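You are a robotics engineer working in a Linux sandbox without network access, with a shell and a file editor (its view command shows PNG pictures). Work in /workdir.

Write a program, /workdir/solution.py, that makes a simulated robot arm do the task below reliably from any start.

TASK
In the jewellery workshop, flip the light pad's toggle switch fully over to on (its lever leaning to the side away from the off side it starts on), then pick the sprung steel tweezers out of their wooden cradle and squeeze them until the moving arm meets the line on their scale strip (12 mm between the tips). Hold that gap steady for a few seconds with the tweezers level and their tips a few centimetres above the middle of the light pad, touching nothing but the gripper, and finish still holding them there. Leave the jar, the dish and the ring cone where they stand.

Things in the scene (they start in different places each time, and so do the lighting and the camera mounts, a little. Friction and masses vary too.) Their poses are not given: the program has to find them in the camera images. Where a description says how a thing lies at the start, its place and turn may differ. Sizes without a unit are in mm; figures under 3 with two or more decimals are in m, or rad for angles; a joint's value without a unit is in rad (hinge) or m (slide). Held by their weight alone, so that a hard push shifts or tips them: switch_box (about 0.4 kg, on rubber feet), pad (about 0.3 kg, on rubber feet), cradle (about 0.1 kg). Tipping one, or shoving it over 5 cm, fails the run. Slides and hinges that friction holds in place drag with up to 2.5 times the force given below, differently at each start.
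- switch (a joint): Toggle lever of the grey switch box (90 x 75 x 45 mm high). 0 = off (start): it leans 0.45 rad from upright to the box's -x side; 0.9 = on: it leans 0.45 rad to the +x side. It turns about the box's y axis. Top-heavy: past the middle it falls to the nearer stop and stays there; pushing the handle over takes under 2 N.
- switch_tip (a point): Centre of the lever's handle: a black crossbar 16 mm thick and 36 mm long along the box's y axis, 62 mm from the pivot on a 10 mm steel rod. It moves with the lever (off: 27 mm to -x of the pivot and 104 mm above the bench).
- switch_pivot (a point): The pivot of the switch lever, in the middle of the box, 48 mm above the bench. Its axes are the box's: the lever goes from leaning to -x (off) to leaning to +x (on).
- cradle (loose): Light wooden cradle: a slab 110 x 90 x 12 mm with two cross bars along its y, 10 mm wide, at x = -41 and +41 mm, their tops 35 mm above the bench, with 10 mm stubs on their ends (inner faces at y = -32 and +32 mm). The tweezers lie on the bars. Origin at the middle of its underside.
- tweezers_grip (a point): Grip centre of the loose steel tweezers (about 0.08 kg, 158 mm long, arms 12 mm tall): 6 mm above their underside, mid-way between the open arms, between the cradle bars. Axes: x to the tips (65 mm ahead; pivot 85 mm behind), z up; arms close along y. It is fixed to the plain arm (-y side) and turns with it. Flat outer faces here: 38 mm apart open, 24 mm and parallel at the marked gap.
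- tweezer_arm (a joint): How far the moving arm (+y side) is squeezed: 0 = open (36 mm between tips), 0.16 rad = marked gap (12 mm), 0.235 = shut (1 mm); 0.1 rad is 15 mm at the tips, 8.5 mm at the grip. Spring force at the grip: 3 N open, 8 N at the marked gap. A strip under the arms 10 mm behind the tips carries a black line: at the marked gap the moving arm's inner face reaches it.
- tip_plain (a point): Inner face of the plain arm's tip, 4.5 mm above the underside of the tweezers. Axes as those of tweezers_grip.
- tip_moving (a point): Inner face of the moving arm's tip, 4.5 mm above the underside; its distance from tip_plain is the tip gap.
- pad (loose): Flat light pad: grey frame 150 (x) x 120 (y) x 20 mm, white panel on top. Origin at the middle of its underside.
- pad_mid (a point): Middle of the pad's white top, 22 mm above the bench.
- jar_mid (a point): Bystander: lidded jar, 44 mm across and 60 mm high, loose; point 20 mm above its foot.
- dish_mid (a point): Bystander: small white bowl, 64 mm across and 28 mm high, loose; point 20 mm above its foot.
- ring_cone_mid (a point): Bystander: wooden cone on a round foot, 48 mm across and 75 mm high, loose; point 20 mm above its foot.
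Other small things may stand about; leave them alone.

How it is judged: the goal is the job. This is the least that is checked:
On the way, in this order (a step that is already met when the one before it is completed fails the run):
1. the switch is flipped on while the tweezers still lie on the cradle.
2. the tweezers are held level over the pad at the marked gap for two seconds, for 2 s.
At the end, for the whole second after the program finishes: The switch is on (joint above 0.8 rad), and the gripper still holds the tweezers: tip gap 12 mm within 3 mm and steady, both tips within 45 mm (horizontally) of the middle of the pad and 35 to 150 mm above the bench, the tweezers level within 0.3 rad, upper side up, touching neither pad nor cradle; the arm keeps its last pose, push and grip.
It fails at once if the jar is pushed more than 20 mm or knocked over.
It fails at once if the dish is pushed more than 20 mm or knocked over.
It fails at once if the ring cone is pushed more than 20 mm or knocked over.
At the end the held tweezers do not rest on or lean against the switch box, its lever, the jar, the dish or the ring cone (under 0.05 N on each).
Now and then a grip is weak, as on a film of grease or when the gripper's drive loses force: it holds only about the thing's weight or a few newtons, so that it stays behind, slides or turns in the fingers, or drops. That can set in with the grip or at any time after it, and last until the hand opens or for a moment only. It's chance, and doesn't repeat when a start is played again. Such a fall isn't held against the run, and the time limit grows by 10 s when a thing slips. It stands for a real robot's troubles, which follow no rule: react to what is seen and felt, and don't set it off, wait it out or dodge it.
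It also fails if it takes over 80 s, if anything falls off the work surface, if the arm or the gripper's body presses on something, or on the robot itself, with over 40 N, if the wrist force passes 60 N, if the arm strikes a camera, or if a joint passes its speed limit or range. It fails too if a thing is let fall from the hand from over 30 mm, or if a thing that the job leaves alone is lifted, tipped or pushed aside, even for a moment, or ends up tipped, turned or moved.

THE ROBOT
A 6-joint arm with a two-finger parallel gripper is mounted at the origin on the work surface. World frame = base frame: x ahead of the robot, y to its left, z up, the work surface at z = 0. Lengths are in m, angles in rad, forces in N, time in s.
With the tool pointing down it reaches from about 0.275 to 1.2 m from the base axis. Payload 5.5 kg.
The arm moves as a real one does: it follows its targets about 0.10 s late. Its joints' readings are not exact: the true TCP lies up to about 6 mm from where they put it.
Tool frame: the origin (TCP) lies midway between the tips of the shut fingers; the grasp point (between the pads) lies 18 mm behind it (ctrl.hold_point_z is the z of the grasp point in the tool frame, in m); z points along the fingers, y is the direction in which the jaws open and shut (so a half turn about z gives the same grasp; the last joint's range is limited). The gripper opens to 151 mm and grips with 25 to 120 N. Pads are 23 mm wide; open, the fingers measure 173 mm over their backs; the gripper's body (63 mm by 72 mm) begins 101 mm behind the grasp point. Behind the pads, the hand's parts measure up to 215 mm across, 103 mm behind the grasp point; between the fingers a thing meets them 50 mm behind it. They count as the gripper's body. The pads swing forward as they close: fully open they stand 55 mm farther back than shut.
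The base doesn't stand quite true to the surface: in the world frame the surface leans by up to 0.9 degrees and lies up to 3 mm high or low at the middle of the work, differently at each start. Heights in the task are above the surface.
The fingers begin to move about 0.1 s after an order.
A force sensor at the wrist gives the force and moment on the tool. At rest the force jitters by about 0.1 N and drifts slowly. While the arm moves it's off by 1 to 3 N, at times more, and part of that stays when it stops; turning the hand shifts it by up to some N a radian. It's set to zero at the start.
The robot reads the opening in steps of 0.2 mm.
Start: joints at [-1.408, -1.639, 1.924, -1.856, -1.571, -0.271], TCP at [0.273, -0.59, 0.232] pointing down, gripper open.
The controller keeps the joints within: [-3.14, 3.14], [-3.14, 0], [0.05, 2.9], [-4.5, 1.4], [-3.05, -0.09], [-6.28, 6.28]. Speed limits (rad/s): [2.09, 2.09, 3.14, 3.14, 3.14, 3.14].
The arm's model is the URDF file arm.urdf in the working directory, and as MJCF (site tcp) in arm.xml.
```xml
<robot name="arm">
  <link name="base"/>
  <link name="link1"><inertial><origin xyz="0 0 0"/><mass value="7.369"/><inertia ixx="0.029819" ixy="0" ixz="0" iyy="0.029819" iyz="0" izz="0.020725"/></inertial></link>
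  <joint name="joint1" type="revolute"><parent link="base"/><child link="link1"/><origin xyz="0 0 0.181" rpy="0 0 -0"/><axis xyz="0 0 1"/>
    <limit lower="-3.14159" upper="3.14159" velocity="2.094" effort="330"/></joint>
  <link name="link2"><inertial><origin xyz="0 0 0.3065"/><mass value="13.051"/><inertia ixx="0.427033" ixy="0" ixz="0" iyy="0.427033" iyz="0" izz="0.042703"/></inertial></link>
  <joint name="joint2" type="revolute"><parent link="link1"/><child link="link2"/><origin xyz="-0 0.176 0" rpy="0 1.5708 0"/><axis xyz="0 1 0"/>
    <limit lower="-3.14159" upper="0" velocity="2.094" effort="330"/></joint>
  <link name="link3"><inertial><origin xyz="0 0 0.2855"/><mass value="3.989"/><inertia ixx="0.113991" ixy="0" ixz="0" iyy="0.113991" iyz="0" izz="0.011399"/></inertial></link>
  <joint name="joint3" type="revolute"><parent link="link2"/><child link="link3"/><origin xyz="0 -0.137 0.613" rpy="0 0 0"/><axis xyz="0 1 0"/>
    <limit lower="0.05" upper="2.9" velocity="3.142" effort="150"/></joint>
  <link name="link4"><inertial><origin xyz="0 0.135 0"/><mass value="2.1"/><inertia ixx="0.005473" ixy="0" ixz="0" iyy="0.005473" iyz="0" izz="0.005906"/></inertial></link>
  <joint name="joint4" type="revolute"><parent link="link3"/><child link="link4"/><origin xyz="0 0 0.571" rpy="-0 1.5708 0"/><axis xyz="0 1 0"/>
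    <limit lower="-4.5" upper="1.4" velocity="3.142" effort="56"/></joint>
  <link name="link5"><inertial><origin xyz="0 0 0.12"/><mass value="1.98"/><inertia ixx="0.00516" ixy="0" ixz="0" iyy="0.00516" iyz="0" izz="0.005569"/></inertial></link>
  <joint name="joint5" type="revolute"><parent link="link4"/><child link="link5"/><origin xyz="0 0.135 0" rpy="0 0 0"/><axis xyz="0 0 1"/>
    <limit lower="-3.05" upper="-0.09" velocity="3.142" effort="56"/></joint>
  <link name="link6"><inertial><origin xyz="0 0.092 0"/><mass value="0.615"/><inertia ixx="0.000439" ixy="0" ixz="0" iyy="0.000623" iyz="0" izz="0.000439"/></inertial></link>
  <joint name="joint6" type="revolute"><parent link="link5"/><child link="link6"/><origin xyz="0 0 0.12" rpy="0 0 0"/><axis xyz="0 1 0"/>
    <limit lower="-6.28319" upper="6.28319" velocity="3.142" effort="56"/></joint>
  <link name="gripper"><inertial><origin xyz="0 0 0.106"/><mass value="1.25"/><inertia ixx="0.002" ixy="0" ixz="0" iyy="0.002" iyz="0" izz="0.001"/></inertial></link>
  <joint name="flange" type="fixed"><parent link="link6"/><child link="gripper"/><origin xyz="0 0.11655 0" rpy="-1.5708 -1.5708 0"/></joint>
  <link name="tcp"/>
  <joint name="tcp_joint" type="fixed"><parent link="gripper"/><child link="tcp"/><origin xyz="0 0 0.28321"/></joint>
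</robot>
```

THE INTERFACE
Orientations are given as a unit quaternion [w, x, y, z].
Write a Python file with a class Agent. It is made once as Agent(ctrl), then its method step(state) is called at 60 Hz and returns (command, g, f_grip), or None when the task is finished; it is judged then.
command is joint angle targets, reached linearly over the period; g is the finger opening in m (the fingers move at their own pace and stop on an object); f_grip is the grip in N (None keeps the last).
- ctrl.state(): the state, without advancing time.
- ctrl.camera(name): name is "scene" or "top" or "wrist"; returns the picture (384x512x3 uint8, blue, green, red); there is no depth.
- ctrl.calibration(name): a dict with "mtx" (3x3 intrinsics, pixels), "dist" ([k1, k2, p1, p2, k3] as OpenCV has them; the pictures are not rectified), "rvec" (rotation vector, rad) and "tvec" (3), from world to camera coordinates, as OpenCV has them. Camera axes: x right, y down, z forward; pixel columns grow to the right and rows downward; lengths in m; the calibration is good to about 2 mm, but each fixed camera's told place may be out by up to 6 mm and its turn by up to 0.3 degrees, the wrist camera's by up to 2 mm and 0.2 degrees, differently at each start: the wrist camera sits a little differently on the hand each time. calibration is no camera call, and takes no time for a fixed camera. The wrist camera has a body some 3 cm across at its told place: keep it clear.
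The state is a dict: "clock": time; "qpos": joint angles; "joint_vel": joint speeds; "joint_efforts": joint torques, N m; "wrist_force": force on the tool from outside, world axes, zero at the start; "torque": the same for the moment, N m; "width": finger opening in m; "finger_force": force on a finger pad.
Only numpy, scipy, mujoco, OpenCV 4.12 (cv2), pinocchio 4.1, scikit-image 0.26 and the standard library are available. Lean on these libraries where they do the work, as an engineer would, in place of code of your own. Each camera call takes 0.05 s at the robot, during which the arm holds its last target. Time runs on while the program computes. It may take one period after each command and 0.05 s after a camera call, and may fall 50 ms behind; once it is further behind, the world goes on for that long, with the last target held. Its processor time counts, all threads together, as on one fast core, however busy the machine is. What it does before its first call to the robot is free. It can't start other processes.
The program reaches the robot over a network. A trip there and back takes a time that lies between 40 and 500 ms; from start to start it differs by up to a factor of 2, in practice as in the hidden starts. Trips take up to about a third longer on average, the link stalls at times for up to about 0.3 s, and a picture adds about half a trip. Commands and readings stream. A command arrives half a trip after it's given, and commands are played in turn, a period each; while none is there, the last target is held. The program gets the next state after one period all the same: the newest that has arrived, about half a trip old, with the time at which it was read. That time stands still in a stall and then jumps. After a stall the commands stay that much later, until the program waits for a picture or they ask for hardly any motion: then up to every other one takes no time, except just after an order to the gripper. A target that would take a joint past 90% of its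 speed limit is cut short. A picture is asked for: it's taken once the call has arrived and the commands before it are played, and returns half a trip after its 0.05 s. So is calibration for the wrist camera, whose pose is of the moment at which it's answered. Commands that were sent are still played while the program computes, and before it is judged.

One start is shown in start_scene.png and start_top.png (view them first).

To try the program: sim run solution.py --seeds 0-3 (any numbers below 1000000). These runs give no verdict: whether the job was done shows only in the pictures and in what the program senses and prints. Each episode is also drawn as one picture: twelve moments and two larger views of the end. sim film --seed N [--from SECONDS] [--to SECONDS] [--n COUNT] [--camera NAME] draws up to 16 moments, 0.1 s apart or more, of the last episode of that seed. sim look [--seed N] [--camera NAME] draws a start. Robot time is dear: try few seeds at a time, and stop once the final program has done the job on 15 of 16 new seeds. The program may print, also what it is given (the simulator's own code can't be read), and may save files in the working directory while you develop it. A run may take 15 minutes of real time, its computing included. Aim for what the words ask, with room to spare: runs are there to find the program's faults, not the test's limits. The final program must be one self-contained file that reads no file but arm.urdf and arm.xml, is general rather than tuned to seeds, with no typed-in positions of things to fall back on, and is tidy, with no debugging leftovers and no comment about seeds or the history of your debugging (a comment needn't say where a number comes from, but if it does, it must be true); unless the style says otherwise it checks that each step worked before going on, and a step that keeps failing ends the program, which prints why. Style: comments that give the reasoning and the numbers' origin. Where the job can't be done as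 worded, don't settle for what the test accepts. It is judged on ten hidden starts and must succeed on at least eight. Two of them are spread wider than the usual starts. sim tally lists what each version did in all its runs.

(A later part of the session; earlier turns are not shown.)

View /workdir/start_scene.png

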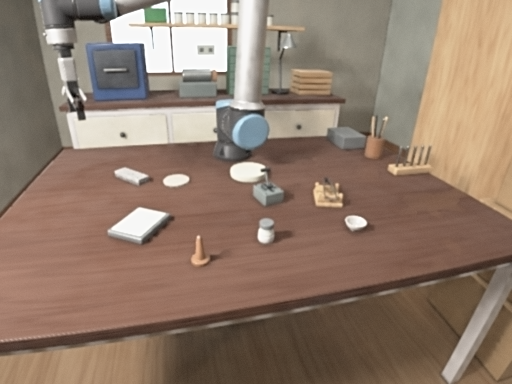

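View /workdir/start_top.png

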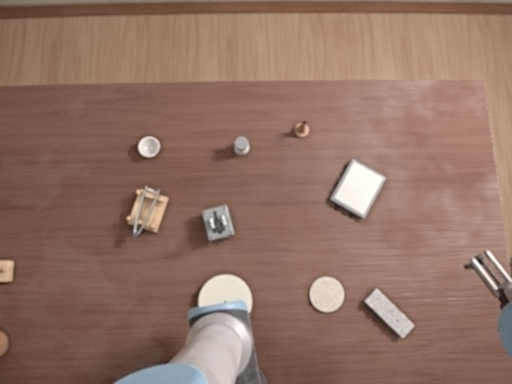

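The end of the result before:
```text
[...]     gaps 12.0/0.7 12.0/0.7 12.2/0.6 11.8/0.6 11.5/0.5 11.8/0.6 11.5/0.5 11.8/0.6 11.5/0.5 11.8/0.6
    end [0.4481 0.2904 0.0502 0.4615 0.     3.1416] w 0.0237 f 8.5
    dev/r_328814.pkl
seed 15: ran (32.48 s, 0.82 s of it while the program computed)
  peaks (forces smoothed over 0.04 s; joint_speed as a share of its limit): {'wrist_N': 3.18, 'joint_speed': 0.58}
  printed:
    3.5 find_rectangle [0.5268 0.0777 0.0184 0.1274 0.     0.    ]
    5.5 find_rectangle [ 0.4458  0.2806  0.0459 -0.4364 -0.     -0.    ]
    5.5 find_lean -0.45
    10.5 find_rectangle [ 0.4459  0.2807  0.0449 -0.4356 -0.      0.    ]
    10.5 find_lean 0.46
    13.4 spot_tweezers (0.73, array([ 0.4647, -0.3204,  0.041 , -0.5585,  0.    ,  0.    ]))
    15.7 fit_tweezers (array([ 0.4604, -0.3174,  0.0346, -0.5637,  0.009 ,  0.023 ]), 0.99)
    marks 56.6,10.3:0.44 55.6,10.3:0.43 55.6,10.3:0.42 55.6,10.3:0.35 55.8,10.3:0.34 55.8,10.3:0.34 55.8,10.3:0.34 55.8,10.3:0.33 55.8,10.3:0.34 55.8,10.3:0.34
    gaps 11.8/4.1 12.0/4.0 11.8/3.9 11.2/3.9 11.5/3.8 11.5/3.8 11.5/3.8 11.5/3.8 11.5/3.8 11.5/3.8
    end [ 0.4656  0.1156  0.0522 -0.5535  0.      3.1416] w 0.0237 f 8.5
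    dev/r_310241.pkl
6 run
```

```bash
cd /workdir; python dev/show.py 355554:2,3,-1 310241:6,7,-1; cat > dev/t8.py <<'E'
import sys,pickle,glob,time; sys.path.insert(0,'.')
from solution import *
import solution
o=[]
for f in sorted(glob.glob('dev/r_*')):
    R,C,L=pickle.load(open(f,'rb'))
    for name,ii,a,r in C:
        if name=='find_lean':
            v=View(*R[ii[0]]);lab,g=v.plan(a[0]@pose((0,0,.059)),.05,.03,.0005);o.append(np.ascontiguousarray((cv2.cvtColor(lab,cv2.COLOR_Lab2BGR)*255).astype('u1')))
            l=find_lean(v,a[0]);cv2.putText(o[-1],'%.2f'%(l or 0),(2,12),0,.45,(0,255,0))
while len(o)%12:o.append(o[0]*0)
cv2.imwrite('m2.png',np.vstack([np.hstack(o[i:i+12]) for i in range(0,len(o),12)]))
E
python dev/t8.py
```

View /workdir/m.png

View /workdir/m2.png

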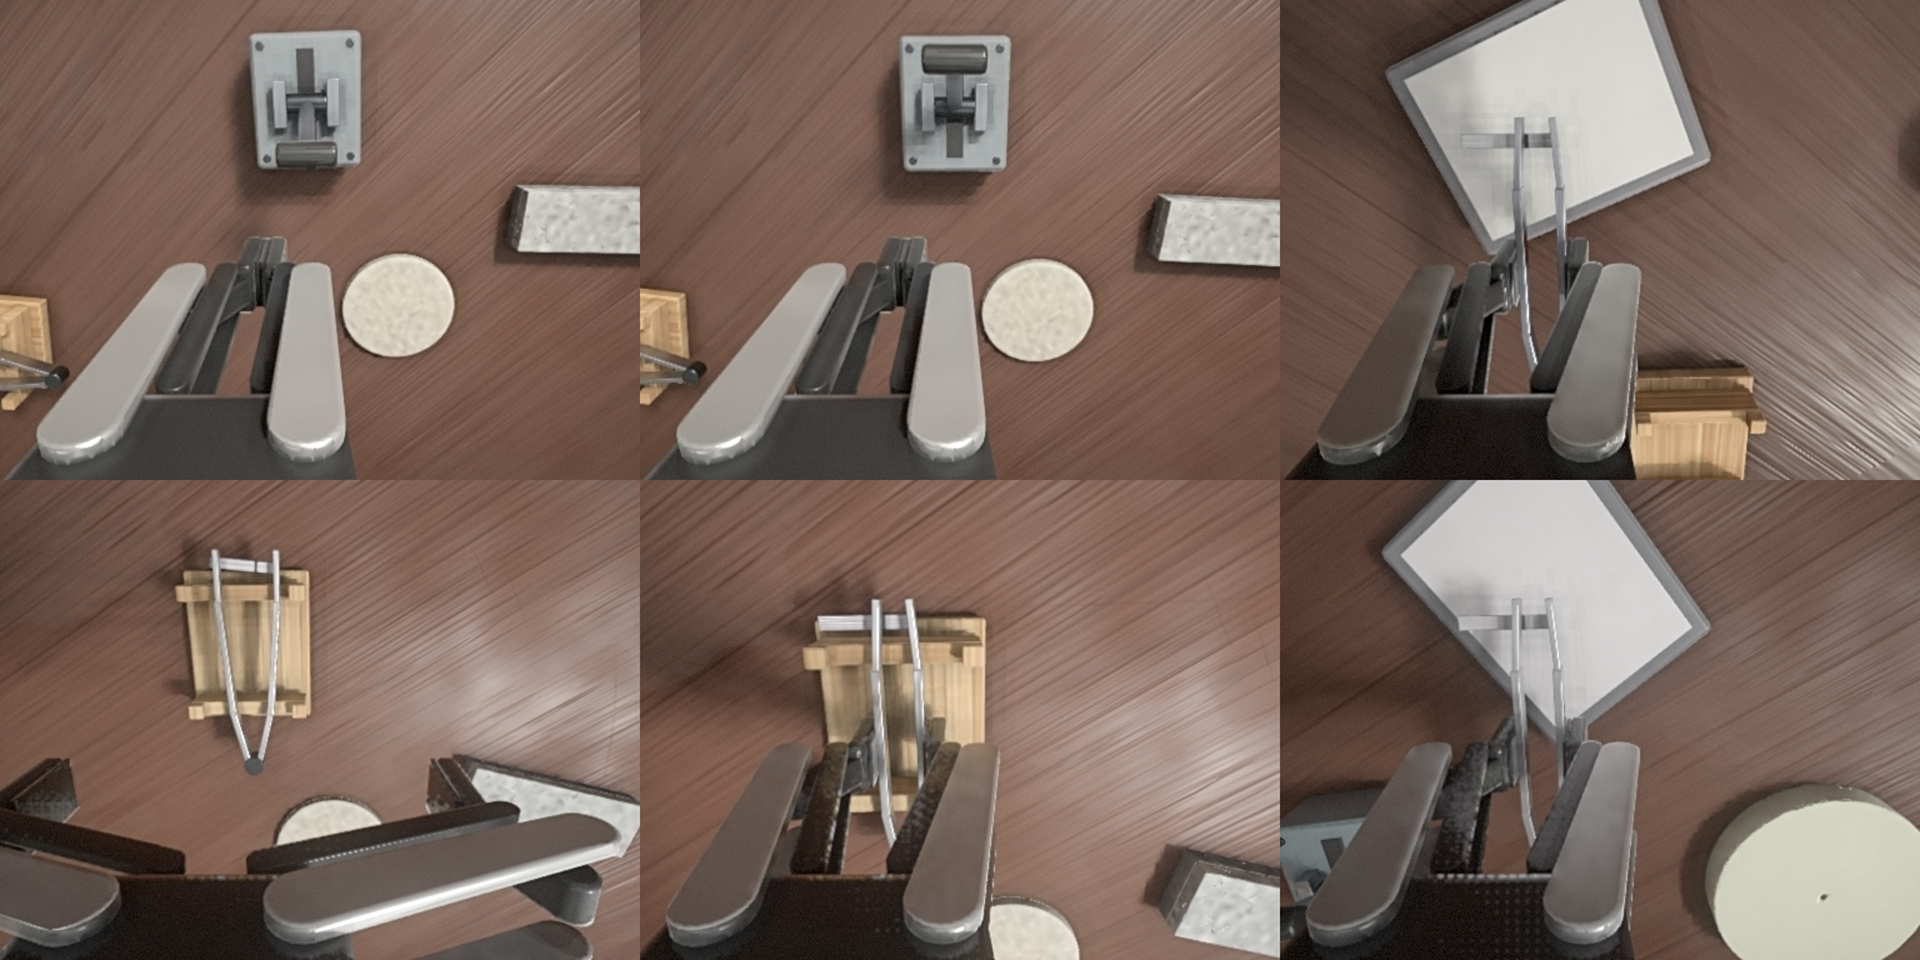

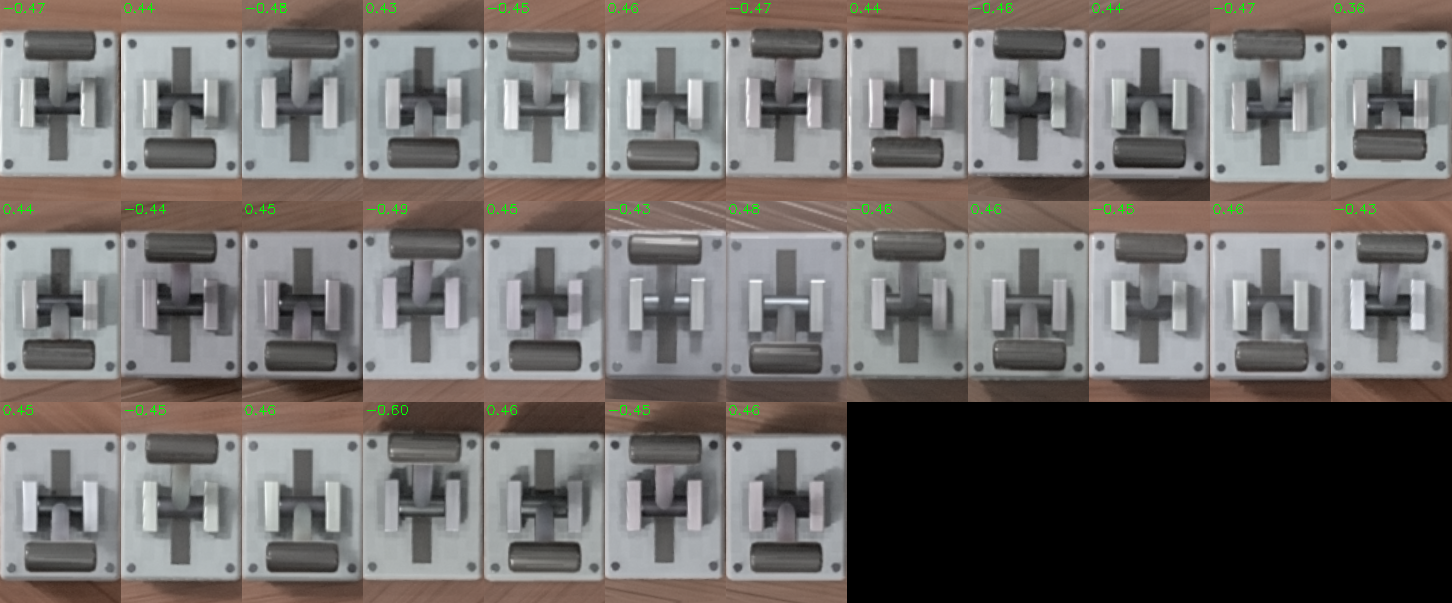

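```bash
cd /workdir; PYTHONPATH=dev python - <<'E'
from ed import Ed
with Ed() as e:
    e.between("    # The handle's two ends are used","def spot_tweezers",'''    x, y = np.mgrid[-11.5:12, -23.5:24] * MM
    patch = np.stack([x, y, 0 * x], axis=-1)
    handle = (np.abs(x) < HANDLE_RADIUS) & (np.abs(y) < HANDLE_LENGTH / 2)
    off_slot = np.abs(y) > 8 * MM           # the slot under the handle's middle is dark as well
    camera = apply(np.linalg.inv(box), view.camera[:3, 3])
    leans, scores = np.arange(-0.52, 0.53, 0.01), []
    for lean in leans:
        points = patch + handle_centre(lean)
        # Only what shows against the box's pale top counts: the bench can be as dark as the handle.
        behind = camera + (points - camera) * camera[2] / (camera[2] - points[..., 2:])
        use = off_slot & np.all(np.abs(behind[..., :2]) < np.array(BOX_SIZE) / 2 - 2 * MM, axis=-1)
        light = view.sample(apply(box, points))[..., 0]
        scores.append(light[use & ~handle].mean() - light[use & handle].mean())
    SC.append((round(float(max(scores)),1),round(float(np.max(np.array(scores)[abs(leans-leans[np.argmax(scores)])>.25])),1)))
    return leans[np.argmax(scores)] if max(scores) > 10 else None
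SC=[]

''')
    e("LEVER, LEVER_STOP, HANDLE_RADIUS = 62 * MM, 0.45, 8 * MM","LEVER, LEVER_STOP = 62 * MM, 0.45\nHANDLE_RADIUS, HANDLE_LENGTH = 8 * MM, 36 * MM")
E
echo "print(SC)" >> dev/t8.py; python dev/t8.py
cat > dev/t9.py <<'E'
import sys,pickle,glob,time; sys.path.insert(0,'.')
from solution import *
d=pickle.load(open(glob.glob('dev/p0*')[0],'rb'));cal=d['top'][1]
S=[(cv2.imread(f'pics/look_{i}.png'),cal,camera_pose(cal)) for i in list(range(1,9))+list(range(10,50))]+[pickle.load(open(f,'rb'))[0][0] for f in glob.glob('dev/r_*')]
r=[]
for a in S:
    v=View(*a);row=[]
    for sk,z in((PAD_SKETCH,.022),(BOX_SKETCH,.045),(CRADLE_SKETCH,.025)):
        s,T=match_sketch(v,sk,pose((.61,0,z)),.27,.55,.004,12)
        v.hide(apply(T,box_corners(*[(-q/2-5,q/2+5) for q in sk[0][2:4]],(0,))))
        row+=[s,match_sketch(v,sk,pose((.61,0,z)),.27,.55,.004,12)[0]]
    r.append(row)
r=np.array(r);print(r.min(0).round(2),r.max(0).round(2),(r[:,::2]-r[:,1::2]).min(0))
for f in sorted(glob.glob('dev/r_*')):
    R,C,L=pickle.load(open(f,'rb'));seen=set();o=[]
    for name,ii,a,r in C:
        if name=='find_mark' and ii[0] not in seen:
            seen.add(ii[0]);v=View(*R[ii[0]]);m,s=find_mark(v,a[0],MARK,(.014,.006));o.append('%.0f,%.1f'%(m[0]*1e3,m[1]*1e3))
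    print(' '.join(o))
E
python dev/t9.py
```

View /workdir/m2.png

```text
[(34.7, 7.8), (32.3, 3.8), (27.1, 5.9), (30.1, 1.8), (26.4, 3.9), (24.0, 0.5), (30.8, 8.1), (29.3, 4.3), (35.9, 4.1), (24.4, 3.2), (29.3, 7.3), (30.2, 4.6), (31.1, 5.0), (29.9, 7.5), (20.2, 3.1), (22.1, 7.4), (31.9, 4.1), (19.8, 6.1), (20.3, 7.5), (25.7, 4.8), (18.2, 4.2), (29.4, 1.9), (19.8, 1.6), (30.4, 5.2), (22.6, 2.7), (33.8, 3.5), (25.1, 2.2), (20.8, 11.4), (29.2, 8.0), (22.4, 6.3), (31.9, 4.2)]
[0.84 0.33 0.64 0.36 0.55 0.18] [0.93 0.51 0.83 0.52 0.79 0.52] [0.36140478 0.17377946 0.12202001]
56,8.1 56,8.1 56,8.1 56,7.9 47,12.5 49,9.3 48,9.3 48,9.3 48,9.1 48,9.1 48,9.1 48,9.1 48,9.1 48,9.1 48,9.1
56,6.3 56,6.3 56,6.3 56,6.1 56,6.1 56,5.9 56,5.9 56,6.1 56,6.1 56,6.1
57,10.3 56,10.3 56,10.3 56,10.3 56,10.3 56,10.3 56,10.3 56,10.3 56,10.3 56,10.3
59,7.3 56,7.3 57,7.1 57,7.1 57,7.1 57,7.1 57,7.1 57,7.1 57,7.1
58,7.5 58,7.5 57,7.5 57,7.5 57,7.5 57,7.5 57,7.5 57,7.5 57,7.5 57,7.5
57,6.3 58,6.3 57,6.5 57,6.5 57,6.5 57,6.5 57,6.5 57,6.5 57,6.5
57,6.7 57,6.7 57,7.1 57,6.9 56,6.9 56,6.7 56,6.7 56,6.7 56,6.7 56,6.7 56,6.7
56,7.3 56,7.3 56,7.3 56,7.5 56,7.5 55,7.7 55,7.7 55,7.7 55,7.5 55,7.5 55,7.5 55,7.7 55,7.5 55,7.5 55,7.5
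57,8.3 57,8.3 58,8.5 58,8.5 58,8.5 57,8.5 57,8.5 58,8.5 58,8.5
56,6.5 56,6.3 56,6.3 56,6.5 56,6.3 56,6.3 56,6.3 56,6.5 56,6.3 56,6.3
57,5.9 58,5.7 57,5.7 57,5.9 56,6.3 55,6.3 55,6.3 55,6.3 55,6.3 55,6.3 55,6.3 55,6.3 55,6.3
56,7.9 56,7.7 56,7.7 54,8.7 54,8.9 54,8.9 54,8.9 54,8.9 54,8.9 54,8.9 54,8.9 54,8.9
56,5.9 56,5.9 56,5.9 56,5.9 56,5.9 56,5.9 56,5.9 56,5.9 56,5.9 56,5.9
58,9.1 58,9.1 57,9.1 57,9.1 57,9.1 57,9.3 57,9.1 57,9.3 57,9.3
57,6.7 57,6.7 57,6.7 57,6.7 54,7.1 54,7.1 54,7.1 54,7.1 54,7.1 54,7.1 54,7.1 54,7.1 54,7.1 54,7.1
```

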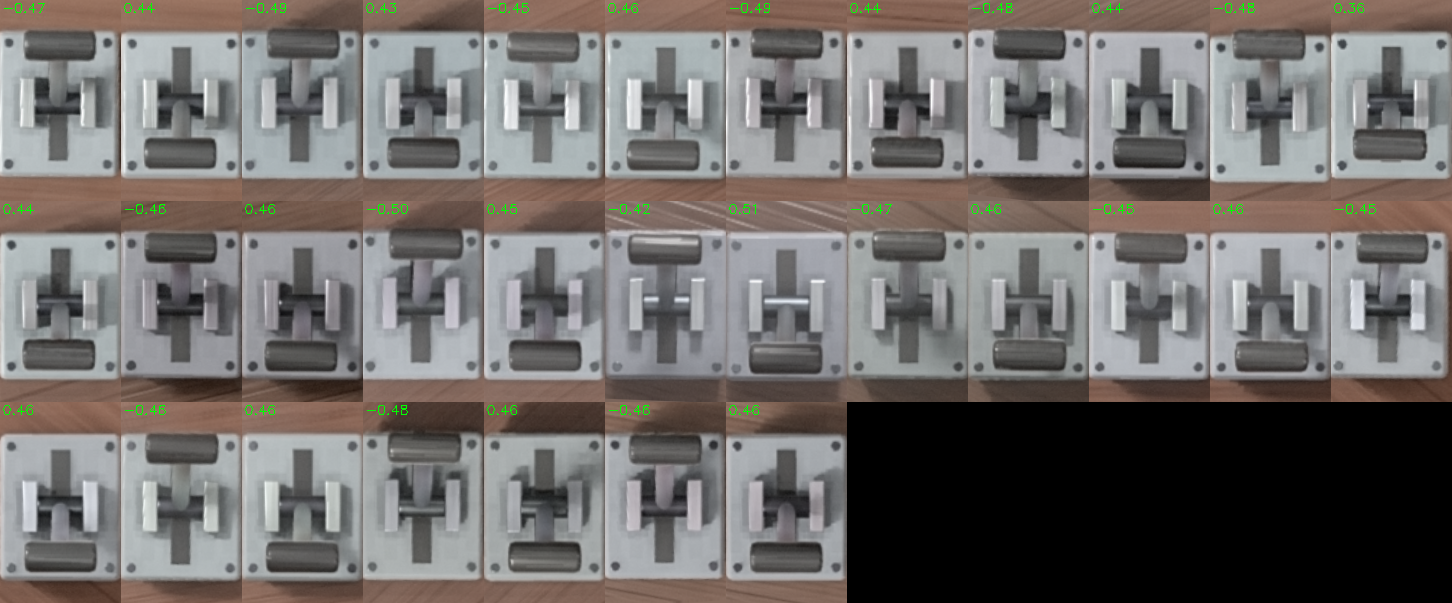

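```bash
cd /workdir; PYTHONPATH=dev python - <<'E'
from ed import Ed
with Ed() as e:
    e.between("    SC.append","    return leans","")
    e("SC=[]\n","\n")
    e("LEVER_STOP - 0.06:","LEVER_STOP - 0.08:       # a glint on the handle can shift the reading by 0.06")
    e("CRADLE_SKETCH = [(0, 0, 110, 90, WOOD)]","CRADLE_SKETCH = [(0, 0, 110, 90, WOOD), (0, 16, 110, 8, STEEL), (0, -16, 110, 8, STEEL)]")
    e("BENCH, WHITE, GREY, DARK, WOOD = (45, 13, 11), (88, 1, 2), (60, 0, 0), (30, 0, 0), (72, 9, 24)","BENCH, WOOD, STEEL = (45, 13, 11), (68, 10, 23), (66, 8, 15)       # thin steel blurs into the wood\nWHITE, GREY, DARK = (88, 1, 2), (60, 0, 0), (30, 0, 0)")
    e("(10 * MM, 4 * MM), (4 * MM, MM)","(14 * MM, 6 * MM), (4 * MM, MM)")
    e("steel_response, 6 * MM)\n    return np.median","steel_response, 7 * MM)\n    return np.median")
    e("""            if abs(gap - MARKED_GAP) > 3 * MM:      # later on the finger opening vouches for it
""","""            # Against the white pad glints spoil this reading; there the finger opening must do.
            if abs(gap - MARKED_GAP) > 2.5 * MM and not self.over_pad(apply(held, MARK), 30 * MM):
""")
E
python dev/t9.py | head -1; cat solution.py | sed -n '1,75p;395,800p'; awk 'length>100{print FILENAME": "FNR}' solution.py
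```

```text
[0.84 0.33 0.64 0.36 0.54 0.19] [0.93 0.51 0.83 0.52 0.79 0.55] [0.36140478 0.17377946 0.10562402]
"""Flip the light pad's switch, then hold the tweezers over the pad, squeezed to their mark.

The top camera only says roughly where things are. Whatever is touched is first measured with
the wrist camera, whose pose comes from the same joint readings that steer the hand, so the
readings' error (up to 6 mm at the TCP) largely cancels.

The gripper's least force (25 N) is well above the tweezers' spring (8 N), so the gap is set by
the finger opening, and the spring's force on the pads tells whether they are still in the hand.

Units are m, rad, N and s. Poses are 4x4 matrices in the world frame. Colours are CIE Lab.
"""
import os

import cv2
import mujoco
import numpy as np
from scipy.interpolate import CubicSpline
from scipy.ndimage import gaussian_filter1d
from scipy.optimize import least_squares
from scipy.spatial.transform import Rotation

MM = 1e-3
RATE = 60

# ---- Robot (from the task text) ----
JOINT_SPEED = np.array([2.09, 2.09, 3.14, 3.14, 3.14, 3.14])
OPEN = 150 * MM
PAD_HALF_WIDTH = 11.5 * MM
GRIP_FORCE = 40.0           # five times the spring, so that the fingers reach the opening asked for
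FINGER_LINK = 80 * MM       # the swing radius that puts the open pads 55 mm back
SAFE_Z = 0.14               # TCP height that clears the tallest thing, the lever (118 mm)

# ---- Things (from the task text unless marked as measured) ----
BOX_SIZE, BOX_TOP = (90 * MM, 75 * MM), 45 * MM
PIVOT_ABOVE_BOX = 3 * MM
LEVER, LEVER_STOP = 62 * MM, 0.45
HANDLE_RADIUS, HANDLE_LENGTH = 8 * MM, 36 * MM
PAD_SIZE, PAD_TOP = (150 * MM, 120 * MM), 22 * MM
PANEL_SIZE = (132 * MM, 102 * MM)       # the pad's white panel, measured in wrist pictures
CRADLED_Z = 41 * MM                     # grip centre of the tweezers on their cradle
ARM_HALF_HEIGHT = 6 * MM
PIVOT_X, TIP_X = -85 * MM, 65 * MM
MARKED_ANGLE, MARKED_GAP = 0.16, 12 * MM
OPEN_WIDTH, MARKED_WIDTH = 38 * MM, 24 * MM
# Measured in wrist pictures, in the frame of the grip centre with the arms at the marked gap:
# the centre line of an arm's top face (x, |y|, z), and the middle of the black line.
ARM_LINE = np.array([[-85, 2.2, 6], [-40, 10, 6], [33, 10, 6], [34, 10, 3], [65, 7.75, 3]]) * MM
MARK = np.array([55, 6.5, -5]) * MM
MASS_X = -20 * MM           # the tweezers' centre of mass, roughly, from the wrist moment

# ---- Choices ----
# Gripping 7 mm towards the centre of mass lessens the twist on the pads and still leaves 17 mm to
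# the cradle's rear bar. The other places, also on the arms' flat faces, serve when something
# beside dropped tweezers blocks a finger.
GRIP_PLACES = (-7 * MM, -26 * MM, 12 * MM)
APPROACH_WIDTH = 54 * MM    # 8 mm of play on each side of the open arms
# Under the spring's load the fingers read 0.2 mm wide of their order, and at a reading of 24 mm
# the pictures show the tips 0.8 mm too far apart, which is 0.4 mm at the fingers.
SQUEEZE = MARKED_WIDTH - 0.6 * MM
HOVER = 50 * MM             # tips above the pad's top
HOLD_TIME = 3.5
TRIES = 3                   # of a look or a push
GRIP_TRIES = 5

# Rough plan views for template matching: rectangles (x, y, length, width in mm; colour) painted
# in turn on the bench's colour. The colours are typical values from the cameras' pictures.
BENCH, WOOD, STEEL = (45, 13, 11), (68, 10, 23), (66, 8, 15)       # thin steel blurs into the wood
WHITE, GREY, DARK = (88, 1, 2), (60, 0, 0), (30, 0, 0)
PAD_SKETCH = [(0, 0, 150, 120, GREY), (0, 0, 132, 102, WHITE)]
BOX_SKETCH = [(0, 0, 90, 75, (64, 0, 0)), (0, 0, 70, 11, DARK), (0, 0, 14, 28, DARK)]
CRADLE_SKETCH = [(0, 0, 110, 90, WOOD), (0, 16, 110, 8, STEEL), (0, -16, 110, 8, STEEL)]


class Failure(Exception):
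    """A step that cannot be completed; the message says why."""
        arms = [sum(shifted(steel, i, j) for i, j in arm) / len(arm) for arm in np.split(cells, 2)]
        # The geometric mean keeps one long stripe from passing for two arms.
        score = np.sqrt(arms[0] * arms[1]) * (1 + shifted(dark, pivot_row, 0)) / 2
        at = peak_of(score)
        if score[at] > best[0]:
            best = (score[at], frame @ pose(shifted(grid, 0, 0)[at]))
    return best


def fit_tweezers(views, rough):
    return fit_outline(views, rough, tweezers_outline(), steel_response, 0.12,
                       np.array([8, 6, 4, 3, 3]) * MM, 0.2)


def find_mark(view, held, expected, reach):
    """The likeliest place of the scale's black line near an expected one, and its contrast.

    Places are in the tweezers' frame; `reach` is how far to search along x and y.
    """
    step, flank = 0.2 * MM, 10
    lab, grid = view.plan(held @ pose(expected), reach[0] + 3 * MM, reach[1] + 3 * MM, step)
    light = cv2.blur(lab[..., 0], (3, 25))          # the line is about 6 mm long and 1 mm wide
    beside = np.minimum(np.roll(light, flank, axis=1), np.roll(light, -flank, axis=1))
    score = (beside - light) / (beside + 10) * (cv2.blur(chroma(lab), (15, 25)) < 10)
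    score[np.any(np.abs(grid[..., :2]) > reach, axis=-1)] = 0
    return expected + grid[peak_of(score)], score.max()


def find_tips(view, held):
    """The y of the moving and the plain tip's inner face, from the arms' thin front ends."""
    points, normals = tweezers_outline(MARKED_ANGLE, np.arange(35, 64, 2) * MM)
    offset, _ = search_across(view, apply(held, points), normals @ held[:3, :3].T,
                              steel_response, 7 * MM)
    return np.median(np.split(offset, 2), axis=1) + np.array([1, -1]) * MARKED_GAP / 2


def find_clutter(view, pad):
    """Places around the pad that do not look like bare bench."""
    lab, grid = view.plan(at_height(pad, 30 * MM), 0.25, 0.25, 5 * MM)
    unlike = np.linalg.norm((lab - np.median(lab, axis=(0, 1))) * (0.5, 1.5, 1.5), axis=-1) > 14
    solid = cv2.morphologyEx(unlike.astype(np.uint8), cv2.MORPH_OPEN, np.ones((3, 3))) > 0
    off_pad = np.any(np.abs(grid[..., :2]) > np.array(PAD_SIZE) / 2 + 20 * MM, axis=-1)
    return apply(pad, grid[solid & off_pad])


def box_corners(xs, ys, zs):
    return np.array([(x, y, z) for x in xs for y in ys for z in zs]) * MM


# What the wrist camera sees of the open hand, in the tool frame: two pads and the linkage.
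OPEN_HAND = [box_corners((-13, 13), (73, 88), (-53, -100)),
             box_corners((-13, 13), (-73, -88), (-53, -100)),
             box_corners((-40, 19), (-110, 110), (-103, -150))]


# ------------------------------------------------------------------ the job

class Agent:
    """The job is written as generators: each `yield` sends the current targets for one period."""

    def __init__(self, ctrl):
        self.ctrl, self.arm = ctrl, Arm()
        self.state = ctrl.state()
        self.q, self.opening = np.array(self.state["qpos"]), OPEN
        self.wrist = ctrl.calibration("wrist")
        self.mount = np.linalg.inv(self.hand()) @ camera_pose(self.wrist)
        self.pad = self.box = self.clutter = None
        self.held = None            # the tweezers' pose in the tool frame, while they are gripped
        self.first_seen = None      # where their black line and their tips showed when gripped
        self.spring = 0.0           # the force they then put on the pads
        self.trouble = None         # what has gone wrong with the present grip, if anything
        self.last_felt = None       # where they were when last between the fingers
        self.job = self.run()

    def step(self, state):
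        self.state = state
        self.watch_grip()
        try:
            next(self.job)
        except StopIteration:
            return None
        except Failure as why:
            print(f"Giving up at {state['clock']:.1f} s: {why}")
            return None
        return self.q, self.opening, GRIP_FORCE

    def run(self):
        top = self.ctrl.calibration("top")
        overview = View(self.ctrl.camera("top"), top, camera_pose(top))
        pad = self.find_from_top(overview, "light pad", PAD_SKETCH, PAD_TOP)
        self.clutter = find_clutter(overview, pad)
        box = self.find_from_top(overview, "switch box", BOX_SKETCH, BOX_TOP)
        cradle = self.find_from_top(overview, "cradle", CRADLE_SKETCH, 25 * MM)

        self.pad = yield from self.measure("light pad", pad, PAD_SKETCH, PANEL_SIZE)
        yield from self.flip_switch(box)

        near, radius = at_height(cradle, CRADLED_Z)[:3, 3], 50 * MM
        for attempt in range(GRIP_TRIES):
            tweezers = yield from self.locate_tweezers(near, radius)
            on_cradle = attempt == 0        # after a slip they may lie anyhow, even on the cradle
            if on_cradle and (abs(tweezers[2, 3] - CRADLED_Z) > 20 * MM or tilt_of(tweezers) > 0.2):
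                raise Failure("the tweezers are not lying on their cradle")
            if (yield from self.pick_and_hold(tweezers, on_cradle)):
                return
            print(f"Gripping again at {self.state['clock']:.1f} s: {self.trouble}")
            # A drop can carry them some way, and they may lie on the bench, pad or cradle.
            near, radius = np.r_[self.last_felt[:2], PAD_TOP], 0.11
        raise Failure(f"no sound grip in {GRIP_TRIES} tries")

    # ---- motion

    def hand(self):
        """The tool pose that is being commanded."""
        return self.arm.forward(self.q)

    def wait_until(self, done, timeout):
        for _ in range(round(timeout * RATE)):
            if done():
                return True
            yield
        return False

    def pause(self, seconds):
        yield from self.wait_until(lambda: False, seconds)

    def move(self, target, speed=0.6, acceleration=1.5):
        """Straight minimum-jerk move, whose peaks are 1.875 d/t and 5.77 d/t^2."""
        path, distance = self.arm.line(self.q, target)
        sweep = np.abs(path(np.linspace(0, 1, 25), 1)).max(axis=0)
        seconds = max(1.875 * distance / speed, np.sqrt(5.77 * distance / acceleration),
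                      1.875 * np.max(sweep / (0.6 * JOINT_SPEED)), np.sqrt(sweep.max()), 0.15)
        for t in np.linspace(0, 1, round(seconds * RATE) + 1)[1:]:
            self.q = path(t ** 3 * (10 - 15 * t + 6 * t ** 2))
            yield

    def rise_to(self, z, **limits):
        if self.hand()[2, 3] < z - MM:
            yield from self.move(at_height(self.hand(), z), **limits)

    def settle(self):
        """Wait for the readings, which lag by the link and the servo, to reach the target."""
        def error():
            return np.abs(self.state["qpos"] - self.q).max()

        yield from self.wait_until(lambda: error() < 3e-4, 1.5)
        if error() > 0.01:          # a light contact leaves less than this
            raise Failure("the arm does not reach its target")

    def set_opening(self, width):
        self.opening = width
        if not (yield from self.wait_until(lambda: abs(self.state["width"] - width) < 2 * MM, 4.0)):
            raise Failure(f"the fingers do not reach {width / MM:.0f} mm")

    def feel_forward(self, distance):
        """Advance along the fingers; on a touch, return to where it was felt and say so.

        The target leads the latest reading by 0.9 mm at most, so however late the readings come,
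        a contact (about 30 N/mm, measured on the bench) peaks near 30 N. At this crawl the force
        sensor errs by well under the 4 N that counts as a touch.
        """
        yield from self.settle()
        start, rest = self.hand(), np.array(self.state["wrist_force"])
        path, _ = self.arm.line(self.q, start @ pose((0, 0, distance)))
        sent = 0.0
        for _ in range(20 * RATE):
            reached = (self.arm.forward(self.state["qpos"])[:3, 3] - start[:3, 3]) @ start[:3, 2]
            if (rest - self.state["wrist_force"]) @ start[:3, 2] > 4.0:
                yield from self.move(start @ pose((0, 0, reached)))
                return True
            if reached > distance - 0.2 * MM:
                return False
            sent = max(sent, min(sent + 12 * MM / RATE, reached + 0.9 * MM, distance))
            self.q = path(sent / distance)
            yield
        raise Failure("the arm does not advance")

    # ---- looking

    def picture(self):
        yield from self.settle()
        hand = self.hand()
        view = View(self.ctrl.camera("wrist"), self.wrist, hand @ self.mount)
        if self.state["width"] > OPEN - 5 * MM:
            for corners in OPEN_HAND:
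                view.hide(apply(hand, corners))
        return view

    def look(self, point, yaw, z, ahead, aside=0.0):
        """Picture with the TCP at height z and `ahead` short of the point, the camera `aside` of it."""
        offset = pose((-ahead, aside - self.mount[1, 3], 0))
        yield from self.move(hand_down((point[0], point[1], z), yaw) @ offset)
        yield from self.set_opening(self.opening)
        return (yield from self.picture())

    @staticmethod
    def find_from_top(view, name, sketch, z):
        # The search covers the bench within the arm's easy reach, beyond the clutter at its base.
        score, found = match_sketch(view, sketch, pose((0.61, 0, z)), 0.27, 0.55, 4 * MM, 12)
        if score < 0.4:
            raise Failure(f"the {name} is not in the top camera's picture")
        reach = sketch[0][2:4]
        view.hide(apply(found, box_corners(*[(-r / 2, r / 2) for r in reach], (0,))))
        return found

    def measure(self, name, rough, sketch, size):
        """Pose of the pad's or the box's top, tried again from a little aside if need be."""
        x, y, _ = point = rough[:3, 3]
        for aside in (0, 30 * MM, -30 * MM):
            view = yield from self.look(point, np.arctan2(y, x), 0.17, 50 * MM, aside)
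            found = find_rectangle(view, rough, sketch, size)
            if found is not None:
                return found
        raise Failure(f"the wrist camera cannot make out the {name}")

    # ---- the switch

    def read_switch(self, rough):
        """The box's pose, with x towards that of `rough`, and the lever's lean along that x.

        The camera looks nearly straight down on the box, so that its sides are out of sight.
        """
        for aside in (0, 20 * MM, -20 * MM):
            view = yield from self.look(rough[:3, 3], yaw_of(rough), SAFE_Z, 75 * MM, aside)
            box = find_rectangle(view, rough, BOX_SKETCH, BOX_SIZE)
            if box is None:
                continue
            if box[:3, 0] @ rough[:3, 0] < 0:
                box = box @ pose(yaw=np.pi)
            lean = find_lean(view, box)
            if lean is not None:
                return box, lean
        raise Failure("the wrist camera cannot make out the switch")

    def flip_switch(self, rough):
        self.opening = 0.0
        if rough[:2, 0] @ rough[:2, 3] < 0:     # of the two ways round, face away from the base
            rough = rough @ pose(yaw=np.pi)
        box, lean = yield from self.read_switch(rough)
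        if lean > 0:                            # it starts off, and that defines the box's -x
            box = box @ pose(yaw=np.pi)

        for attempt in range(TRIES):
            def pushing_at(lean, gap=0.0):
                """Shut fingers with their edge on the handle, reaching 9 mm below its centre."""
                x = handle_centre(lean)[0] - HANDLE_RADIUS - PAD_HALF_WIDTH - gap
                return box @ hand_down((x, 0, handle_centre(LEVER_STOP)[2] - 9 * MM))

            start = pushing_at(-LEVER_STOP, gap=12 * MM)
            yield from self.move(at_height(start, SAFE_Z))
            yield from self.move(start, speed=0.15)
            # The lever sinks the rest of the way, which takes up to a second. Going slowly and
            # ending 7 mm short of the stop spares the box, which 2 N at the handle could tip.
            yield from self.move(pushing_at(0.33 + 0.04 * attempt), speed=0.055)
            yield from self.move(at_height(start, SAFE_Z), speed=0.2)
            yield from self.pause(0.3)
            box, lean = yield from self.read_switch(box)
            if lean > LEVER_STOP - 0.08:       # a glint on the handle can shift the reading by 0.06
                self.box = box
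                return
        raise Failure(f"the switch does not stay on (its lever leans {lean:.2f} rad)")

    # ---- the tweezers

    def over_pad(self, point, margin):
        local = apply(np.linalg.inv(self.pad), point)
        return bool(np.all(np.abs(local[:2]) < np.array(PAD_SIZE) / 2 + margin))

    def locate_tweezers(self, near, radius):
        """Spot them from above, then fit their pose to two closer views, 90 mm apart."""
        yield from self.rise_to(SAFE_Z)
        self.opening = OPEN
        least = 0.14        # they score 0.2 or more, other things about 0.1 at most
        for shift in ((0, 0), (0, 0), (0, 1), (0, -1), (1, 0), (-1, 0)):
            centre = near + np.r_[shift, 0] * radius
            centre[:2] *= max(1.0, 0.35 / np.linalg.norm(centre[:2]))       # not too near the base
            view = yield from self.look(centre, np.arctan2(centre[1], centre[0]),
                                        SAFE_Z + radius / 2, 25 * MM)
            score, rough = spot_tweezers(view, centre, radius, np.radians(range(0, 360, 4)), 1.5 * MM)
            if score < least:
                continue
            # Open, the fingertips stand 55 mm above the TCP, and so still clear the lever.
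            point, yaw, z = rough[:3, 3], yaw_of(rough), rough[2, 3] + 75 * MM
            if self.over_pad(apply(rough, (MASS_X, 0, 0)), margin=-8 * MM):
                # With their centre of mass on the pad they lie flat on it. That fixes their height
                # better than two views do, in which glints against the white can cost 10 mm.
                view = yield from self.look(point, yaw, z, 35 * MM)
                score, tweezers = spot_tweezers(view, np.r_[point[:2], self.pad[2, 3] + ARM_HALF_HEIGHT],
                                                20 * MM, yaw + np.radians(range(-6, 7)), MM)
                if score > least:
                    return tweezers
            else:
                views = []
                for aside in (-45 * MM, 45 * MM):
                    views.append((yield from self.look(point, yaw, z, 35 * MM, aside)))
                tweezers, share = fit_tweezers(views, rough)
                if share > 0.5:
                    return tweezers
        raise Failure("the tweezers cannot be found")

    def straddle(self, tweezers, on_cradle):
        """Bring the part-open fingers down on both sides of the tweezers."""
        def hand_at(x, fingertips):
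            return tweezers @ hand_down((x, 0, fingertips - pad_setback(APPROACH_WIDTH)))

        # Fingertips 13 mm below the arms' middle put the arms on the middle of the pads, and leave
        # 16 mm to the cradle's slab. Anywhere else the fingers feel for what lies beneath.
        depth = 13 * MM
        yield from self.rise_to(SAFE_Z)
        self.opening = APPROACH_WIDTH
        yield from self.move(hand_at(GRIP_PLACES[0], SAFE_Z - tweezers[2, 3]))
        yield from self.set_opening(APPROACH_WIDTH)
        if on_cradle:
            yield from self.move(hand_at(GRIP_PLACES[0], -depth), speed=0.12)
            return
        for x in GRIP_PLACES:
            # Feeling starts 8 mm or more above any surface: heights can be some 6 mm out.
            start = 7 * MM
            if self.over_pad(hand_at(x, 0)[:3, 3], margin=45 * MM):
                start = max(start, self.pad[2, 3] + 12 * MM - hand_at(x, 0)[2, 3])
            yield from self.move(hand_at(x, start + 25 * MM), speed=0.25)
            yield from self.move(hand_at(x, start), speed=0.08)
            if not (yield from self.feel_forward(start + depth)):
                return
            fingertips = apply(np.linalg.inv(tweezers), self.hand()[:3, 3])[2]
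            if fingertips + pad_setback(APPROACH_WIDTH) < 3 * MM:
                # Back off, so that the pads' swing in closing ends 1.5 mm short of the surface.
                swing = pad_setback(APPROACH_WIDTH) - pad_setback(OPEN_WIDTH)
                yield from self.move(self.hand() @ pose((0, 0, -swing - 1.5 * MM)))
                return
            yield from self.move(hand_at(x, start + 25 * MM), speed=0.15)
        raise Failure("there is no room for the fingers beside the tweezers")

    def grip(self, tweezers, on_cradle):
        """Squeeze the tweezers to the marked gap where they lie."""
        if on_cradle or tilt_of(tweezers) < 0.05:       # so small a tilt is the fit's noise
            tweezers = pose(tweezers[:3, 3], yaw_of(tweezers))
        if tilt_of(tweezers) > 0.7:
            raise Failure("the tweezers lie too steeply to be gripped")
        yield from self.straddle(tweezers, on_cradle)
        yield from self.settle()
        held = np.linalg.inv(self.hand()) @ tweezers

        # The pads swing forward as they close. The hand backs off by as much, or they would press
        # the tweezers down.
        yield from self.set_opening(OPEN_WIDTH + 2 * MM)
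        start = self.hand()
        for width in np.linspace(self.opening, SQUEEZE, round(0.9 * RATE)):
            swing = max(0.0, pad_setback(OPEN_WIDTH) - pad_setback(width))
            self.opening, self.q = width, self.arm.inverse(start @ pose((0, 0, -swing)), self.q)
            yield
        held[2, 3] += swing
        yield from self.wait_until(lambda: self.state["width"] < SQUEEZE + 0.5 * MM, 1.5)
        yield from self.pause(0.1)
        self.held, self.first_seen, self.trouble = held, None, None
        self.spring, self.last_felt = self.state["finger_force"], tweezers[:3, 3]

    def feels_tweezers(self):
        return self.state["finger_force"] > 0.3 or self.state["width"] > MARKED_WIDTH + 2 * MM

    def watch_grip(self):
        """A weak drive lets the spring force the fingers open; a slide or drop unloads the pads."""
        if self.held is None:
            return
        if self.feels_tweezers():
            self.last_felt = (self.arm.forward(self.state["qpos"]) @ self.held)[:3, 3]
        if self.trouble is None:
            if self.state["width"] > SQUEEZE + MM:
                self.trouble = "the fingers gave way"
            elif self.state["finger_force"] < max(2.0, 0.5 * self.spring):
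                self.trouble = "the tweezers left the fingers"

    def trouble_seen(self, view):
        """What a wrist picture shows to be wrong with the grip, or None.

        The camera sits 24 mm to one side, so a turn of 0.2 rad between the pads shifts the black
        line and the tips sideways by 1 to 2 mm. In some lights the line is faint and in others the
        arms are, so either being in its place is enough.
        """
        held, wide, narrow = self.hand() @ self.held, (14 * MM, 6 * MM), (4 * MM, MM)
        tips = find_tips(view, held)
        if self.first_seen is None:
            mark, contrast = find_mark(view, held, MARK, wide)
            self.first_seen, gap = (mark, tips), tips[0] - tips[1]
            if contrast < 0.1:
                return "the scale's line is out of sight"
            # Against the white pad glints spoil this reading; there the finger opening must do.
            if abs(gap - MARKED_GAP) > 2.5 * MM and not self.over_pad(apply(held, MARK), 30 * MM):
                return f"the tips are {gap / MM:.1f} mm apart"
            return None
        mark, first_tips = self.first_seen
        in_place, nearby = (find_mark(view, held, mark, reach)[1] for reach in (narrow, wide))
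        if in_place > max(0.2, 0.6 * nearby) or np.all(np.abs(tips - first_tips) < 1.1 * MM):
            return None
        return "the tweezers moved in the fingers"

    def grip_is_sound(self):
        """Check by eye as well, since sliding or turning between the pads cannot be felt."""
        if self.trouble is None:
            view = yield from self.picture()
            self.trouble = self.trouble or self.trouble_seen(view)
            yield       # takes in the readings that came during the picture
        return self.trouble is None

    def let_go(self, low):
        """Lower the hand to `low`, or until it touches, then open it and withdraw."""
solution.py: 252
solution.py: 584
solution.py: 673
solution.py: 682
```

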